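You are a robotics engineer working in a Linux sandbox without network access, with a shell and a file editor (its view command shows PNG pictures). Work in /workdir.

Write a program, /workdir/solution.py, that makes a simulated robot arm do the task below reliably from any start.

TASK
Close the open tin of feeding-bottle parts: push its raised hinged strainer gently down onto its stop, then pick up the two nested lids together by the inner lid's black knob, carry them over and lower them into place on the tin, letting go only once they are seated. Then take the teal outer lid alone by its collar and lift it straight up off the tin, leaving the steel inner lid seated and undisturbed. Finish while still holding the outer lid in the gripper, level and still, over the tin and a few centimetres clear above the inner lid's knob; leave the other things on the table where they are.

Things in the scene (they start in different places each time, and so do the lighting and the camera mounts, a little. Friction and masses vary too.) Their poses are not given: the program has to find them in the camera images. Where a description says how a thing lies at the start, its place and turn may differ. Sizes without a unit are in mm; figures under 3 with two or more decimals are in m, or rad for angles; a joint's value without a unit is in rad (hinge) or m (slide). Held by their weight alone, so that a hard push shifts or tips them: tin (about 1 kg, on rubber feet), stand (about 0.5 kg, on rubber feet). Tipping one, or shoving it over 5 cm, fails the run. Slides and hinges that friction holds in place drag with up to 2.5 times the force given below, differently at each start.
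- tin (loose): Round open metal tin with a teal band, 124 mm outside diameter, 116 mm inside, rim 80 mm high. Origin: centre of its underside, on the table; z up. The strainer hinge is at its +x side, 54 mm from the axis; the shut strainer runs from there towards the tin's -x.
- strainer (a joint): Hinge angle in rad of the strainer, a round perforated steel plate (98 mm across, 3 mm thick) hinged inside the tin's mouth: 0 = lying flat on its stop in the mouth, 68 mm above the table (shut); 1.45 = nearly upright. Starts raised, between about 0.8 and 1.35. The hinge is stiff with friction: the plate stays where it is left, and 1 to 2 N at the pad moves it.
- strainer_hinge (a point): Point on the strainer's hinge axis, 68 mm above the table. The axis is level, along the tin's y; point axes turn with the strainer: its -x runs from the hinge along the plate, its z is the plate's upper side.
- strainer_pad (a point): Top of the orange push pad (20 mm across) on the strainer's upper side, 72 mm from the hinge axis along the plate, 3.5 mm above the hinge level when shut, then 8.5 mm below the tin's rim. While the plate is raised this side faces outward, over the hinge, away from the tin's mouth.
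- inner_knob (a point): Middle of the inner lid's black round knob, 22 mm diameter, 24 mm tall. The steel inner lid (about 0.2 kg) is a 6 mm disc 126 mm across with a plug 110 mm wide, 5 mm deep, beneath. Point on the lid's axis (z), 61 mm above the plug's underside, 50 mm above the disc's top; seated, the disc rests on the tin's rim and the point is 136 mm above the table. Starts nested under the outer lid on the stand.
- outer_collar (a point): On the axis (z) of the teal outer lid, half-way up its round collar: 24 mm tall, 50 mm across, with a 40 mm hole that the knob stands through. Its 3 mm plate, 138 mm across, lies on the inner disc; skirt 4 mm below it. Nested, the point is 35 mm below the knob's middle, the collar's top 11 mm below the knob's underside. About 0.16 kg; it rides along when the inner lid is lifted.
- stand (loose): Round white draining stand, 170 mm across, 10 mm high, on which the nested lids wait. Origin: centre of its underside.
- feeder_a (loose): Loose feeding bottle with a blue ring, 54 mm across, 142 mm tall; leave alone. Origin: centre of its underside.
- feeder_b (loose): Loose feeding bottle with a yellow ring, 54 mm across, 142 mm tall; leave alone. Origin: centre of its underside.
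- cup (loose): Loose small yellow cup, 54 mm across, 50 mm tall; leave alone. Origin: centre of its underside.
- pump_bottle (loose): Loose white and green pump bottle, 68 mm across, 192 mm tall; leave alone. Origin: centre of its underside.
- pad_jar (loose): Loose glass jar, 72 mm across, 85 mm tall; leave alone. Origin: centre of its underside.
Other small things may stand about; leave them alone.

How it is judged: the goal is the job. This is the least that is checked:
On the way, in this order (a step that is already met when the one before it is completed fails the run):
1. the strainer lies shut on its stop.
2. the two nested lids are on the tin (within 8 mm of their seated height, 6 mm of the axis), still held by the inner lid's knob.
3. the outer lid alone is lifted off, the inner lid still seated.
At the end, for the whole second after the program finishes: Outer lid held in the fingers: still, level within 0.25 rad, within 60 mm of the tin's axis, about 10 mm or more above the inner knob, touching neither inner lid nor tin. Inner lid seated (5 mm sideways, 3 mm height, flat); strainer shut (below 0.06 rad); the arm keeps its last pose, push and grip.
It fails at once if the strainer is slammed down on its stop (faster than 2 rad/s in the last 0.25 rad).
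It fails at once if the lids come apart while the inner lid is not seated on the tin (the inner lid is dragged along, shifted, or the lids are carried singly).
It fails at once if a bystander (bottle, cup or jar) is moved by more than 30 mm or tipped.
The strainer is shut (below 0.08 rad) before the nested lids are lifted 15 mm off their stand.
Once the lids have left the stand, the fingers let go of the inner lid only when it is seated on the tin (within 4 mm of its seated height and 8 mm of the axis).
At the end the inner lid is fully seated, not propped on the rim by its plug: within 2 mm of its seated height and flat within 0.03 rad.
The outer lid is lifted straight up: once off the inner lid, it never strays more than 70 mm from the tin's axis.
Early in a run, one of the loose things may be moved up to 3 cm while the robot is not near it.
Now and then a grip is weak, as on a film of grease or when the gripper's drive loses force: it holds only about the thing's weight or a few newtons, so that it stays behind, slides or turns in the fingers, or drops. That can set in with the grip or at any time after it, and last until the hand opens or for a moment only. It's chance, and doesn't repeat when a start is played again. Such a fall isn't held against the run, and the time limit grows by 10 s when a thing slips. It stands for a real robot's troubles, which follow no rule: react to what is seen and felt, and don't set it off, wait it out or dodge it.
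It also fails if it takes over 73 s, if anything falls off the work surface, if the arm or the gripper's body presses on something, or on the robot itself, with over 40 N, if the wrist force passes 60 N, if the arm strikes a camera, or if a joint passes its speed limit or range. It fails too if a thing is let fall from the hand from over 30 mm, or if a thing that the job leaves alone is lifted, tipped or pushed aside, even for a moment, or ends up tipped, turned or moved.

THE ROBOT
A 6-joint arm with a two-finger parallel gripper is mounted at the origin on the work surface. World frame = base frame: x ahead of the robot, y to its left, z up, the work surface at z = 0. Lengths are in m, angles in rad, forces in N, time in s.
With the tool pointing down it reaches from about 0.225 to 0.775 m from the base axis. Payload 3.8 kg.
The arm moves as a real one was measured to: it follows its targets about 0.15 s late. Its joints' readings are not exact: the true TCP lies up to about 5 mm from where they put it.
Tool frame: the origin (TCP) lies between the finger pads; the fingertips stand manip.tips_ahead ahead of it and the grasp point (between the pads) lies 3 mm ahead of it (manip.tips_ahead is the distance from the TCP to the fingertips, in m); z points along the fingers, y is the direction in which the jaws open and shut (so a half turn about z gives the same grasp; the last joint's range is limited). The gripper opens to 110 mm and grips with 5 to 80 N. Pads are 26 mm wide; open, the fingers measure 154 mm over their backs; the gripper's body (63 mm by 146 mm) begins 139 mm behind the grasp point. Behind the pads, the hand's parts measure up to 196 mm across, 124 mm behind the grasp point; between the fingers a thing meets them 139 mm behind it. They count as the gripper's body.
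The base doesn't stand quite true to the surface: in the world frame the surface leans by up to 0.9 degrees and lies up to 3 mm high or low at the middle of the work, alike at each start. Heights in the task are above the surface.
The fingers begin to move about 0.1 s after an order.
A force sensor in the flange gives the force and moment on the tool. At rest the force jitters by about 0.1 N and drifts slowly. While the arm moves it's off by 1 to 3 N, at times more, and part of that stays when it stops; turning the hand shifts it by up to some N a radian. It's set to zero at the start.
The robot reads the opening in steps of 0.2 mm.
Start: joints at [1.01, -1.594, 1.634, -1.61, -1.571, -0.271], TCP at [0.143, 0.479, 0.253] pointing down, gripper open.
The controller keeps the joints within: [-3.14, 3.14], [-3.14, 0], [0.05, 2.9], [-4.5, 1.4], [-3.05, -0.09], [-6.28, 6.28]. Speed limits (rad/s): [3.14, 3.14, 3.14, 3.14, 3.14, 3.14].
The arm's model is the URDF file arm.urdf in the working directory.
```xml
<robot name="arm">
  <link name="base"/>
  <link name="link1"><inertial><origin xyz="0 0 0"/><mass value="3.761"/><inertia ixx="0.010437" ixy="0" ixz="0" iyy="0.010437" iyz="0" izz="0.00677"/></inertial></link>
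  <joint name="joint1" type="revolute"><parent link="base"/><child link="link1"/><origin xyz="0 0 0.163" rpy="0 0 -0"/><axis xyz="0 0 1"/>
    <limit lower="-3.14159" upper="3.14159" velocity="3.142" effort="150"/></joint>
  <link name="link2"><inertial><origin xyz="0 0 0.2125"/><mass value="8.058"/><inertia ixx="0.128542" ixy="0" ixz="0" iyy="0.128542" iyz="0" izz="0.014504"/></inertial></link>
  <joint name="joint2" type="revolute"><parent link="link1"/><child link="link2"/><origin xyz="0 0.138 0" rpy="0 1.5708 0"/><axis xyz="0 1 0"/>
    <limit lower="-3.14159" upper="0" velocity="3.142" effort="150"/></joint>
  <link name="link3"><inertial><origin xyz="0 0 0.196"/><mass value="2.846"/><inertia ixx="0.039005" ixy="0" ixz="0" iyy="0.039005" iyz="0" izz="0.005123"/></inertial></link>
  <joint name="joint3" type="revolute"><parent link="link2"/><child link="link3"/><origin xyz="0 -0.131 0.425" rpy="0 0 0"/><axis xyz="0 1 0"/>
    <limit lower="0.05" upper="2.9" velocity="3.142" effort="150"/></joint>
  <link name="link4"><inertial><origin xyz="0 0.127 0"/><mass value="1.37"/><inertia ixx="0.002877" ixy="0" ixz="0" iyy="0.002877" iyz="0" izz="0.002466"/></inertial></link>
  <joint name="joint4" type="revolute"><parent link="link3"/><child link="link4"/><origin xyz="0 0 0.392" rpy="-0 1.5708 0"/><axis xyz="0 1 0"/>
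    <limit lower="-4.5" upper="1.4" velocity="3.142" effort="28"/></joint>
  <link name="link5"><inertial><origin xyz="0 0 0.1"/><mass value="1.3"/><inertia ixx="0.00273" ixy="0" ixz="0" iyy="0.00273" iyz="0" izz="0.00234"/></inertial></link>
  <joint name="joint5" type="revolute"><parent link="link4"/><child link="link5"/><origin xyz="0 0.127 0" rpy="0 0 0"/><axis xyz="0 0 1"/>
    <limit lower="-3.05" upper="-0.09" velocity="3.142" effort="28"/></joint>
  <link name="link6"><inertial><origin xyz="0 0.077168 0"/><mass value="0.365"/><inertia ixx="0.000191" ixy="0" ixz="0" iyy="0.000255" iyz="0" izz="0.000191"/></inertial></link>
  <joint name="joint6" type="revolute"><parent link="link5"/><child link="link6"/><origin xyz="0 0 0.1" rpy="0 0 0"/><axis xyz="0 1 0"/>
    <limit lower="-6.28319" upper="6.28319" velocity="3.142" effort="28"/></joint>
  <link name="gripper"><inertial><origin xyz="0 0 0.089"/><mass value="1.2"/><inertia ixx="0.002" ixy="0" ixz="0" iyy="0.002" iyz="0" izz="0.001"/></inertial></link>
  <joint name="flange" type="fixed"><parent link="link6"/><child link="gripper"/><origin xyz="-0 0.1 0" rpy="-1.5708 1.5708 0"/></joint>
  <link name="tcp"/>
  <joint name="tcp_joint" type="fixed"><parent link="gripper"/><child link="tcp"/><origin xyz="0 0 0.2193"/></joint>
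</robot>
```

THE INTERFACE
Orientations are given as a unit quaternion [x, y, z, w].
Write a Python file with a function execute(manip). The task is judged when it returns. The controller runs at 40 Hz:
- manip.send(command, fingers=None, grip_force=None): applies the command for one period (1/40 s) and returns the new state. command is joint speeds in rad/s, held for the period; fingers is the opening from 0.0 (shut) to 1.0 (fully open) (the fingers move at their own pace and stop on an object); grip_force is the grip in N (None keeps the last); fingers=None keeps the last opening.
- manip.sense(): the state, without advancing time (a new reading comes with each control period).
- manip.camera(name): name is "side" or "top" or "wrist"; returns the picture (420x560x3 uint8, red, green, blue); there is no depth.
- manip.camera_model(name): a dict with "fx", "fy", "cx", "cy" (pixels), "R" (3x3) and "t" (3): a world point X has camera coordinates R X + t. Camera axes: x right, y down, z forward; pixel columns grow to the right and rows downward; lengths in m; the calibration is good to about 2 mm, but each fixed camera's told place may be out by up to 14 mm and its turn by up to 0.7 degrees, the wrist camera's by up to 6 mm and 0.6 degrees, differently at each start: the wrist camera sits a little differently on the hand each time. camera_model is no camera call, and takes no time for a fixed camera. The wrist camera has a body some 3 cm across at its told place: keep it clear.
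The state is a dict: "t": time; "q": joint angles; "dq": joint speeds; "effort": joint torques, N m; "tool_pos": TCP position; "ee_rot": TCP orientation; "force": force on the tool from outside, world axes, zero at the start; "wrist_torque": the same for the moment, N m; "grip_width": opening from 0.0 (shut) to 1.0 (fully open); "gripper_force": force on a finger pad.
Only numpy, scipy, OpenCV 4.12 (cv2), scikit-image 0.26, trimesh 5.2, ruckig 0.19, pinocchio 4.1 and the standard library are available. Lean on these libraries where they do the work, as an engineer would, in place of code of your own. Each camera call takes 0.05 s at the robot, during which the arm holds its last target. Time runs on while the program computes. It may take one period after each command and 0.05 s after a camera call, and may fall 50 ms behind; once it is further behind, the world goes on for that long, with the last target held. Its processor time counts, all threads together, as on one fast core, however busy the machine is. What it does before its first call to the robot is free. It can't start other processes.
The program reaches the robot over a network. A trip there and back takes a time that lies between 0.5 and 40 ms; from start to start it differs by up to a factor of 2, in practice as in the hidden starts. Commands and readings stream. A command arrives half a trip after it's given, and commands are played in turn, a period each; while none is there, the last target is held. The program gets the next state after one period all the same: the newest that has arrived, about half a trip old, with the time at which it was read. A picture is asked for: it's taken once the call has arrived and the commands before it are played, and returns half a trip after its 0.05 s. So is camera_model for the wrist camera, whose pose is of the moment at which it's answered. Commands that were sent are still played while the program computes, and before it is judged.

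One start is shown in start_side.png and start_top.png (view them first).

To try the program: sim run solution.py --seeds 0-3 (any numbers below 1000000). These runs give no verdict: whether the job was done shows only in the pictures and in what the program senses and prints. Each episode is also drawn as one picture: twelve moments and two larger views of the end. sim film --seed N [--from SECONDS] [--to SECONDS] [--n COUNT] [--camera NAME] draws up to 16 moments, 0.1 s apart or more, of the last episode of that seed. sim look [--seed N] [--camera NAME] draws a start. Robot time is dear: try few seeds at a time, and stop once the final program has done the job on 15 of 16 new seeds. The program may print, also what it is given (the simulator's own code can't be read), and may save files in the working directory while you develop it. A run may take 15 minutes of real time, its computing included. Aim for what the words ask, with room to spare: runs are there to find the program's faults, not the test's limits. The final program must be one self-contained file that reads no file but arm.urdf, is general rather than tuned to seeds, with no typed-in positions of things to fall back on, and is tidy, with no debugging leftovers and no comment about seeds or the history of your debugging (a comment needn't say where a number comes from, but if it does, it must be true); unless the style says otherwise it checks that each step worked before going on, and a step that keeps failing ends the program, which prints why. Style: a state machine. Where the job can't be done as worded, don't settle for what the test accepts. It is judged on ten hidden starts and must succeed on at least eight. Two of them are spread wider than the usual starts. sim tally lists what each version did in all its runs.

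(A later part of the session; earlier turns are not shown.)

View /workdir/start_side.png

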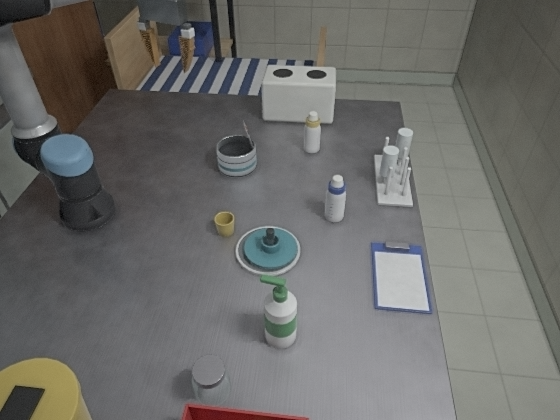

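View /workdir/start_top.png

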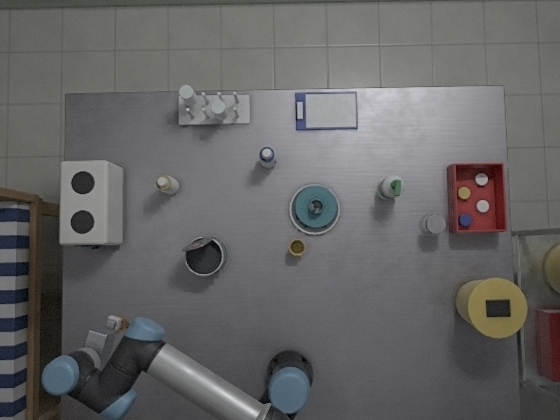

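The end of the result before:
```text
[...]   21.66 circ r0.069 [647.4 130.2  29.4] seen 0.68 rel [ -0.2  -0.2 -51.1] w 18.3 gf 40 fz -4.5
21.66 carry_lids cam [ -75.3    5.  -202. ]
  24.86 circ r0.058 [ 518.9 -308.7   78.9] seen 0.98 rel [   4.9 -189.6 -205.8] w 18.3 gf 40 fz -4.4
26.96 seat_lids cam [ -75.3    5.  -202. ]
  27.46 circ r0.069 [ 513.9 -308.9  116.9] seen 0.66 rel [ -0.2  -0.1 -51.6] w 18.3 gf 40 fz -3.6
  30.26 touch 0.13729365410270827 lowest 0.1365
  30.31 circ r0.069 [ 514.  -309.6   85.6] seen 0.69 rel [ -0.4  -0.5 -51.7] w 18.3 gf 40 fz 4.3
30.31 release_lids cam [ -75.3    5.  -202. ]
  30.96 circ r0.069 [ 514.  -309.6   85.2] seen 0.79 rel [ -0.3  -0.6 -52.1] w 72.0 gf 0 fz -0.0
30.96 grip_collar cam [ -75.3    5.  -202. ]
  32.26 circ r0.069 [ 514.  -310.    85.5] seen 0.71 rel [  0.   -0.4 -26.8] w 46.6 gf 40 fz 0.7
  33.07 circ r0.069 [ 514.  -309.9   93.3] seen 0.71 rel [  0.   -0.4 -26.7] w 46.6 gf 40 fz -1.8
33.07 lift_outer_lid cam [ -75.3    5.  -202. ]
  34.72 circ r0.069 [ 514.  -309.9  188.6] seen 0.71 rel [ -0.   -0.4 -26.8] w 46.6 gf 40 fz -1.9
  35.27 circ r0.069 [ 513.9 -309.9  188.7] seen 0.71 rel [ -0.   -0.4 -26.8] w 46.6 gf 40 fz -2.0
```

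View /workdir/pics/film_6_4.png

```bash
cd /workdir; python3 -c "import matplotlib" ; cat > show.py <<'E'
import pickle,sys,numpy as np,cv2
np.set_printoptions(precision=1,suppress=True,linewidth=160)
L=pickle.load(open(sys.argv[1],'rb'));a,b,n=float(sys.argv[2]),float(sys.argv[3]),int(sys.argv[4])
for s,p,c in [x for x in L['s'] if a<=x[0]['t']<=b][::n]: print(f"{s['t']:.2f}",c[:8],s['tool_pos']*1000,f"{p[2]*1000:.1f}",s['force'],f"{s['grip_width']*110:.1f} {s['gripper_force']:.0f}")
E
f=$(ls d/r_*.pkl); python3 show.py $f 8 11.9 5;python3 show.py $f 11.9 12.8 1; python3 show.py $f 28.5 30.6 2
python3 -c "
import pickle,cv2,numpy as np
L=pickle.load(open('$f','rb'));I=[x[3] for x in L['im']];print(len(I))
cv2.imwrite('d/z.png',np.vstack([np.hstack([I[i] for i in r]) for r in((6,7,10),(12,14,15),(16,17,19))])[...,::-1])"
```

View /workdir/d/z.png

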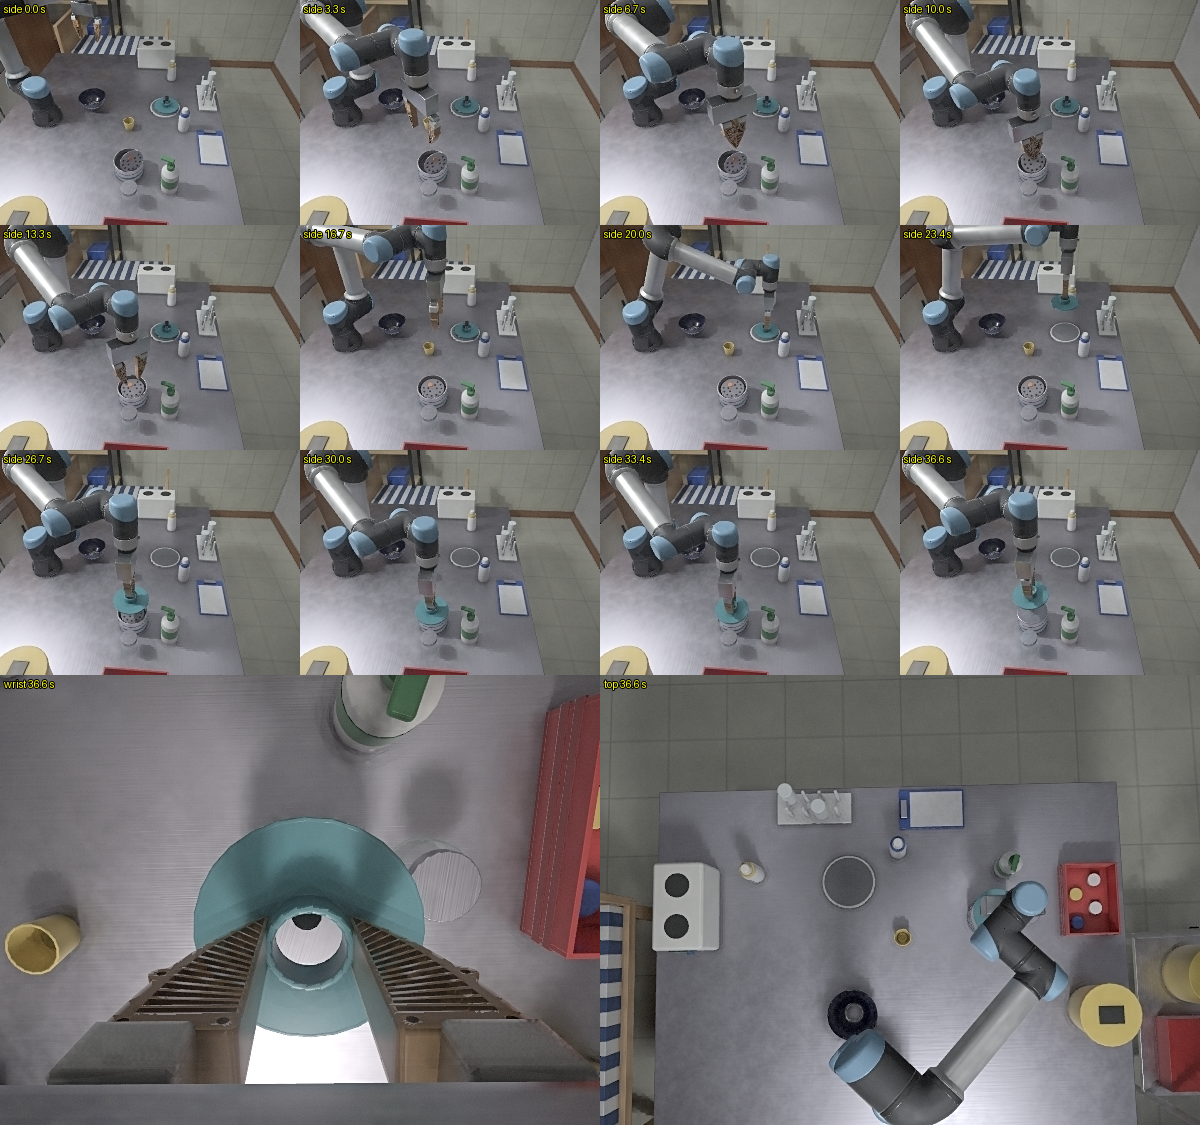

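```text
8.00 push_str [ 546.1 -356.4  178.8] 166.7 [ 3.   6.3 -0.2] 0.4 0
8.12 push_str [ 546.  -356.3  168.5] 163.5 [ 3.3  4.9 -0.6] 0.4 0
8.25 push_str [ 546.  -356.3  164.5] 163.5 [3.5 5.6 0.2] 0.4 0
8.38 push_str [ 546.  -356.3  163.7] 163.5 [3.4 5.6 0.1] 0.4 0
8.50 push_str [ 546.  -356.3  163.5] 163.5 [3.2 5.5 0.2] 0.4 0
8.62 push_str [ 545.5 -355.6  163.3] 162.4 [3.5 4.9 0.2] 0.4 0
8.75 push_str [ 543.5 -352.5  162.5] 161.1 [ 3.4  5.2 -0.4] 0.4 0
8.88 push_str [ 541.1 -348.9  161.3] 159.5 [4.4 3.8 0.8] 0.4 1
9.00 push_str [ 538.6 -345.2  159.8] 157.6 [4.6 4.2 0.9] 0.4 1
9.12 push_str [ 536.2 -341.5  157.9] 155.4 [4.3 4.1 1.9] 0.4 1
9.25 push_str [ 533.8 -337.9  155.8] 152.9 [4.5 4.3 1.4] 0.4 1
9.38 push_str [ 531.5 -334.4  153.3] 150.3 [4.2 4.8 1.9] 0.4 1
9.50 push_str [ 529.3 -331.1  150.7] 147.4 [4.2 4.5 1.6] 0.4 1
9.62 push_str [ 527.2 -327.9  147.8] 144.2 [4.4 4.7 1.9] 0.4 1
9.75 push_str [ 525.2 -325.   144.7] 140.9 [4.1 4.9 1.9] 0.4 1
9.88 push_str [ 523.3 -322.1  141.3] 137.3 [3.5 4.9 2. ] 0.4 1
10.00 push_str [ 521.5 -319.5  137.8] 133.6 [3.7 4.7 1.8] 0.4 1
10.12 push_str [ 519.9 -317.1  134.1] 129.8 [3.8 5.4 1.9] 0.4 1
10.25 push_str [ 518.5 -314.9  130.3] 125.7 [4.  5.7 1.6] 0.4 1
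10.38 push_str [ 517.1 -312.9  126.3] 121.6 [3.6 5.4 1.3] 0.4 1
10.50 push_str [ 515.9 -311.1  122.1] 117.3 [3.3 5.2 1.4] 0.4 1
10.62 push_str [ 514.9 -309.5  117.9] 113.0 [3.6 5.3 1.5] 0.4 1
10.75 push_str [ 514.  -308.2  113.5] 108.6 [3.6 5.3 1. ] 0.4 1
10.88 push_str [ 513.3 -307.1  109.1] 104.1 [3.5 5.8 1.5] 0.4 1
11.00 push_str [ 512.7 -306.3  104.8] 101.7 [4.1 5.9 1.1] 0.4 1
11.12 push_str [ 512.4 -305.9  102.2] 100.7 [3.6 5.5 1.3] 0.4 1
11.25 push_str [ 512.4 -305.9  100.9] 99.7 [3.5 5.9 1.2] 0.4 0
11.38 push_str [ 512.4 -305.8   99.9] 98.7 [2.8 6.2 1.4] 0.4 0
11.50 push_str [ 512.3 -305.8   98.8] 97.7 [3.5 6.  1.2] 0.4 0
11.62 push_str [ 512.3 -305.8   97.8] 96.7 [3.1 5.9 1.2] 0.4 0
11.75 push_str [ 512.3 -305.8   96.8] 95.7 [3.2 6.1 1.2] 0.4 1
11.88 push_str [ 512.3 -305.8   95.8] 94.7 [2.9 5.7 1.3] 0.4 1
11.90 push_str [ 512.3 -305.8   95.6] 94.5 [3.1 5.8 1.3] 0.4 1
11.93 push_str [ 512.3 -305.8   95.4] 94.3 [3.  5.9 1.8] 0.4 1
11.95 push_str [ 512.3 -305.8   95.2] 94.1 [3.1 6.  1.4] 0.4 1
11.97 push_str [ 512.3 -305.8   95. ] 93.9 [3.6 6.1 1.1] 0.4 1
12.00 push_str [ 512.3 -305.8   94.8] 93.7 [3.3 5.9 1.3] 0.4 1
12.03 push_str [ 512.3 -305.8   94.6] 93.5 [3.1 5.9 1.1] 0.4 1
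12.05 push_str [ 512.3 -305.8   94.4] 93.3 [3.1 5.9 1.4] 0.4 1
12.07 push_str [ 512.3 -305.8   94.2] 93.1 [3.1 6.1 1.4] 0.4 1
12.10 push_str [ 512.3 -305.8   94. ] 92.9 [3.2 5.9 1.2] 0.4 1
12.12 push_str [ 512.3 -305.8   93.8] 92.7 [3.  6.3 1.4] 0.4 1
12.15 push_str [ 512.4 -305.8   93.7] 92.5 [3.  6.  2.5] 0.4 1
12.18 push_str [ 512.4 -305.8   93.5] 92.3 [2.9 6.5 3.6] 0.4 2
12.20 push_str [ 512.4 -305.8   93.3] 92.1 [2.9 6.6 4.2] 0.4 2
12.22 push_str [ 512.4 -305.9   93.2] 91.9 [2.6 6.6 4.8] 0.4 2
12.25 push_str [ 512.4 -305.9   93. ] 91.7 [2.7 7.2 5.5] 0.4 3
12.28 push_str [ 512.4 -305.9   92.9] 91.5 [2.5 7.  6.8] 0.4 3
12.30 push_str [ 512.4 -305.9   92.8] 91.3 [2.  6.9 7.6] 0.4 4
12.32 push_str [ 512.5 -305.9   92.6] 91.1 [1.9 7.4 8.9] 0.4 4
12.35 push_str [ 512.5 -305.9   92.5] 90.9 [1.9 7.6 9.8] 0.4 5
12.38 push_str [ 512.5 -305.9   92.4] 90.7 [ 1.4  7.5 10.8] 0.4 5
12.40 push_str [ 512.5 -306.    92.3] 92.4 [ 1.3  7.7 11.8] 0.4 6
12.43 measure_ [ 512.6 -306.    92.1] 92.4 [ 0.9  8.3 12. ] 0.4 6
12.45 measure_ [ 512.6 -306.    92.2] 92.5 [ 0.9  8.  11.4] 0.4 6
12.47 measure_ [ 512.6 -306.    92.4] 92.8 [ 1.   7.9 10.3] 0.4 5
12.50 measure_ [ 512.6 -306.    92.5] 93.4 [0.9 7.8 9.2] 0.4 4
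12.53 measure_ [ 512.6 -306.    92.7] 94.4 [1.3 7.6 7.8] 0.4 4
12.55 measure_ [ 512.6 -306.    92.9] 95.9 [1.7 7.4 6. ] 0.4 3
12.57 measure_ [ 512.6 -305.9   93.2] 97.9 [2.  7.3 4.2] 0.4 2
12.60 measure_ [ 512.6 -305.9   93.7] 100.4 [2.4 6.9 1.4] 0.4 1
12.62 measure_ [ 512.6 -306.    94.4] 103.4 [ 3.1  5.6 -0.5] 0.4 0
12.65 measure_ [ 512.5 -306.1   95.5] 106.7 [ 3.7  5.7 -0.9] 0.4 0
12.68 measure_ [ 512.6 -306.2   97. ] 110.4 [ 3.5  5.9 -1.2] 0.4 0
12.70 measure_ [ 512.6 -306.3   98.9] 114.2 [ 3.1  5.6 -1. ] 0.4 0
12.72 measure_ [ 512.8 -306.4  101.2] 118.1 [ 3.1  5.9 -1.3] 0.4 0
12.75 measure_ [ 512.9 -306.6  103.9] 122.0 [ 2.2  5.5 -0.7] 0.4 0
12.78 measure_ [ 513.  -306.8  106.8] 125.7 [ 3.3  5.2 -0.9] 0.4 0
12.80 measure_ [ 513.2 -307.1  110.1] 129.3 [ 3.3  5.  -1.2] 0.4 0
28.51 seat_lid [ 514.2 -308.8  147.1] 147.5 [ 0.5  3.7 -4. ] 18.3 40
28.56 seat_lid [ 514.1 -308.8  147.1] 147.5 [ 0.5  3.9 -4. ] 18.3 40
28.61 seat_lid [ 514.1 -308.8  147.1] 147.5 [ 0.3  3.7 -4. ] 18.3 40
28.66 seat_lid [ 514.2 -308.8  147.1] 147.5 [ 0.5  3.8 -4.1] 18.3 40
28.71 seat_lid [ 514.2 -308.8  147.1] 147.5 [ 0.5  3.8 -4. ] 18.3 40
28.76 seat_lid [ 514.2 -308.8  147.1] 147.5 [ 0.6  3.9 -4.2] 18.3 40
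28.81 seat_lid [ 514.2 -308.8  147.1] 147.5 [ 0.5  3.8 -3.8] 18.3 40
28.86 seat_lid [ 514.1 -308.8  147.1] 147.3 [ 0.5  3.7 -3.9] 18.3 40
28.91 seat_lid [ 514.1 -308.8  147. ] 146.9 [ 0.6  3.7 -3.9] 18.3 40
28.96 seat_lid [ 514.2 -308.8  146.9] 146.5 [ 0.3  3.8 -3.8] 18.3 40
29.01 seat_lid [ 514.2 -308.8  146.7] 146.1 [ 0.5  4.1 -4. ] 18.3 40
29.06 seat_lid [ 514.2 -308.8  146.3] 145.7 [ 0.7  3.7 -4. ] 18.3 40
29.11 seat_lid [ 514.2 -308.8  146. ] 145.3 [ 0.8  4.2 -3.9] 18.3 40
29.16 seat_lid [ 514.1 -308.8  145.5] 144.9 [ 0.5  4.3 -4. ] 18.3 40
29.21 seat_lid [ 514.2 -308.8  145.2] 144.5 [ 0.4  4.4 -4.2] 18.3 40
29.26 seat_lid [ 514.1 -308.8  144.8] 144.1 [ 0.2  3.8 -4.5] 18.3 40
29.31 seat_lid [ 514.1 -308.8  144.4] 143.7 [ 0.4  3.6 -4.2] 18.3 40
29.36 seat_lid [ 514.1 -308.8  144. ] 143.3 [ 0.4  4.2 -4.3] 18.3 40
29.41 seat_lid [ 514.2 -308.8  143.6] 142.9 [ 0.5  3.8 -4.2] 18.3 40
29.46 seat_lid [ 514.2 -308.8  143.2] 142.5 [ 0.5  3.9 -4.2] 18.3 40
29.51 seat_lid [ 514.2 -308.8  142.8] 142.1 [ 0.2  3.8 -4.4] 18.3 40
29.56 seat_lid [ 514.2 -308.8  142.4] 141.7 [ 0.2  3.7 -4.3] 18.3 40
29.61 seat_lid [ 514.1 -308.8  142. ] 141.3 [ 0.2  4.1 -4.2] 18.3 40
29.66 seat_lid [ 514.1 -308.8  141.6] 140.9 [ 0.2  3.9 -4.6] 18.3 40
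29.71 seat_lid [ 514.2 -308.8  141.2] 140.5 [ 0.5  3.9 -4.2] 18.3 40
29.76 seat_lid [ 514.1 -308.8  140.8] 140.1 [ 0.   3.6 -4.3] 18.3 40
29.81 seat_lid [ 514.1 -308.8  140.4] 139.7 [ 0.2  3.9 -4.5] 18.3 40
29.86 seat_lid [ 514.1 -308.8  140. ] 139.3 [ 0.3  3.9 -4.1] 18.3 40
29.91 seat_lid [ 514.1 -308.8  139.6] 138.9 [ 0.4  3.7 -4.2] 18.3 40
29.96 seat_lid [ 514.1 -308.8  139.2] 138.5 [ 0.5  3.9 -4.1] 18.3 40
30.01 seat_lid [ 514.2 -308.8  138.8] 138.1 [ 0.3  3.7 -3.9] 18.3 40
30.06 seat_lid [ 514.2 -308.8  138.4] 137.7 [ 0.4  3.8 -4.3] 18.3 40
30.11 seat_lid [ 514.2 -308.8  138. ] 137.3 [ 0.3  4.  -4.1] 18.3 40
30.16 seat_lid [ 514.2 -308.8  137.6] 136.9 [ 0.3  4.4 -2.3] 18.3 40
30.21 seat_lid [ 514.2 -308.9  137.4] 136.5 [-0.3  5.2  1.8] 18.3 40
30.26 seat_lid [ 514.3 -309.   137.3] 137.3 [-0.8  5.7  5.2] 18.3 40
30.31 seat_lid [ 514.4 -309.   137.3] 137.3 [-0.8  5.2  4.3] 18.3 40
30.41 release_ [ 514.4 -309.   137.4] 137.3 [0.5 4.5 0.5] 18.3 40
30.46 release_ [ 514.4 -309.   137.4] 137.3 [0.6 4.1 0.7] 18.3 40
30.51 release_ [ 514.3 -308.9  137.4] 137.3 [0.4 4.3 0.2] 27.6 0
30.56 release_ [ 514.3 -308.9  137.3] 137.3 [ 0.4  4.1 -0. ] 44.2 0
20
Traceback (most recent call last):
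  File "<string>", line 1, in <module>
    import matplotlib
ModuleNotFoundError: No module named 'matplotlib'
```

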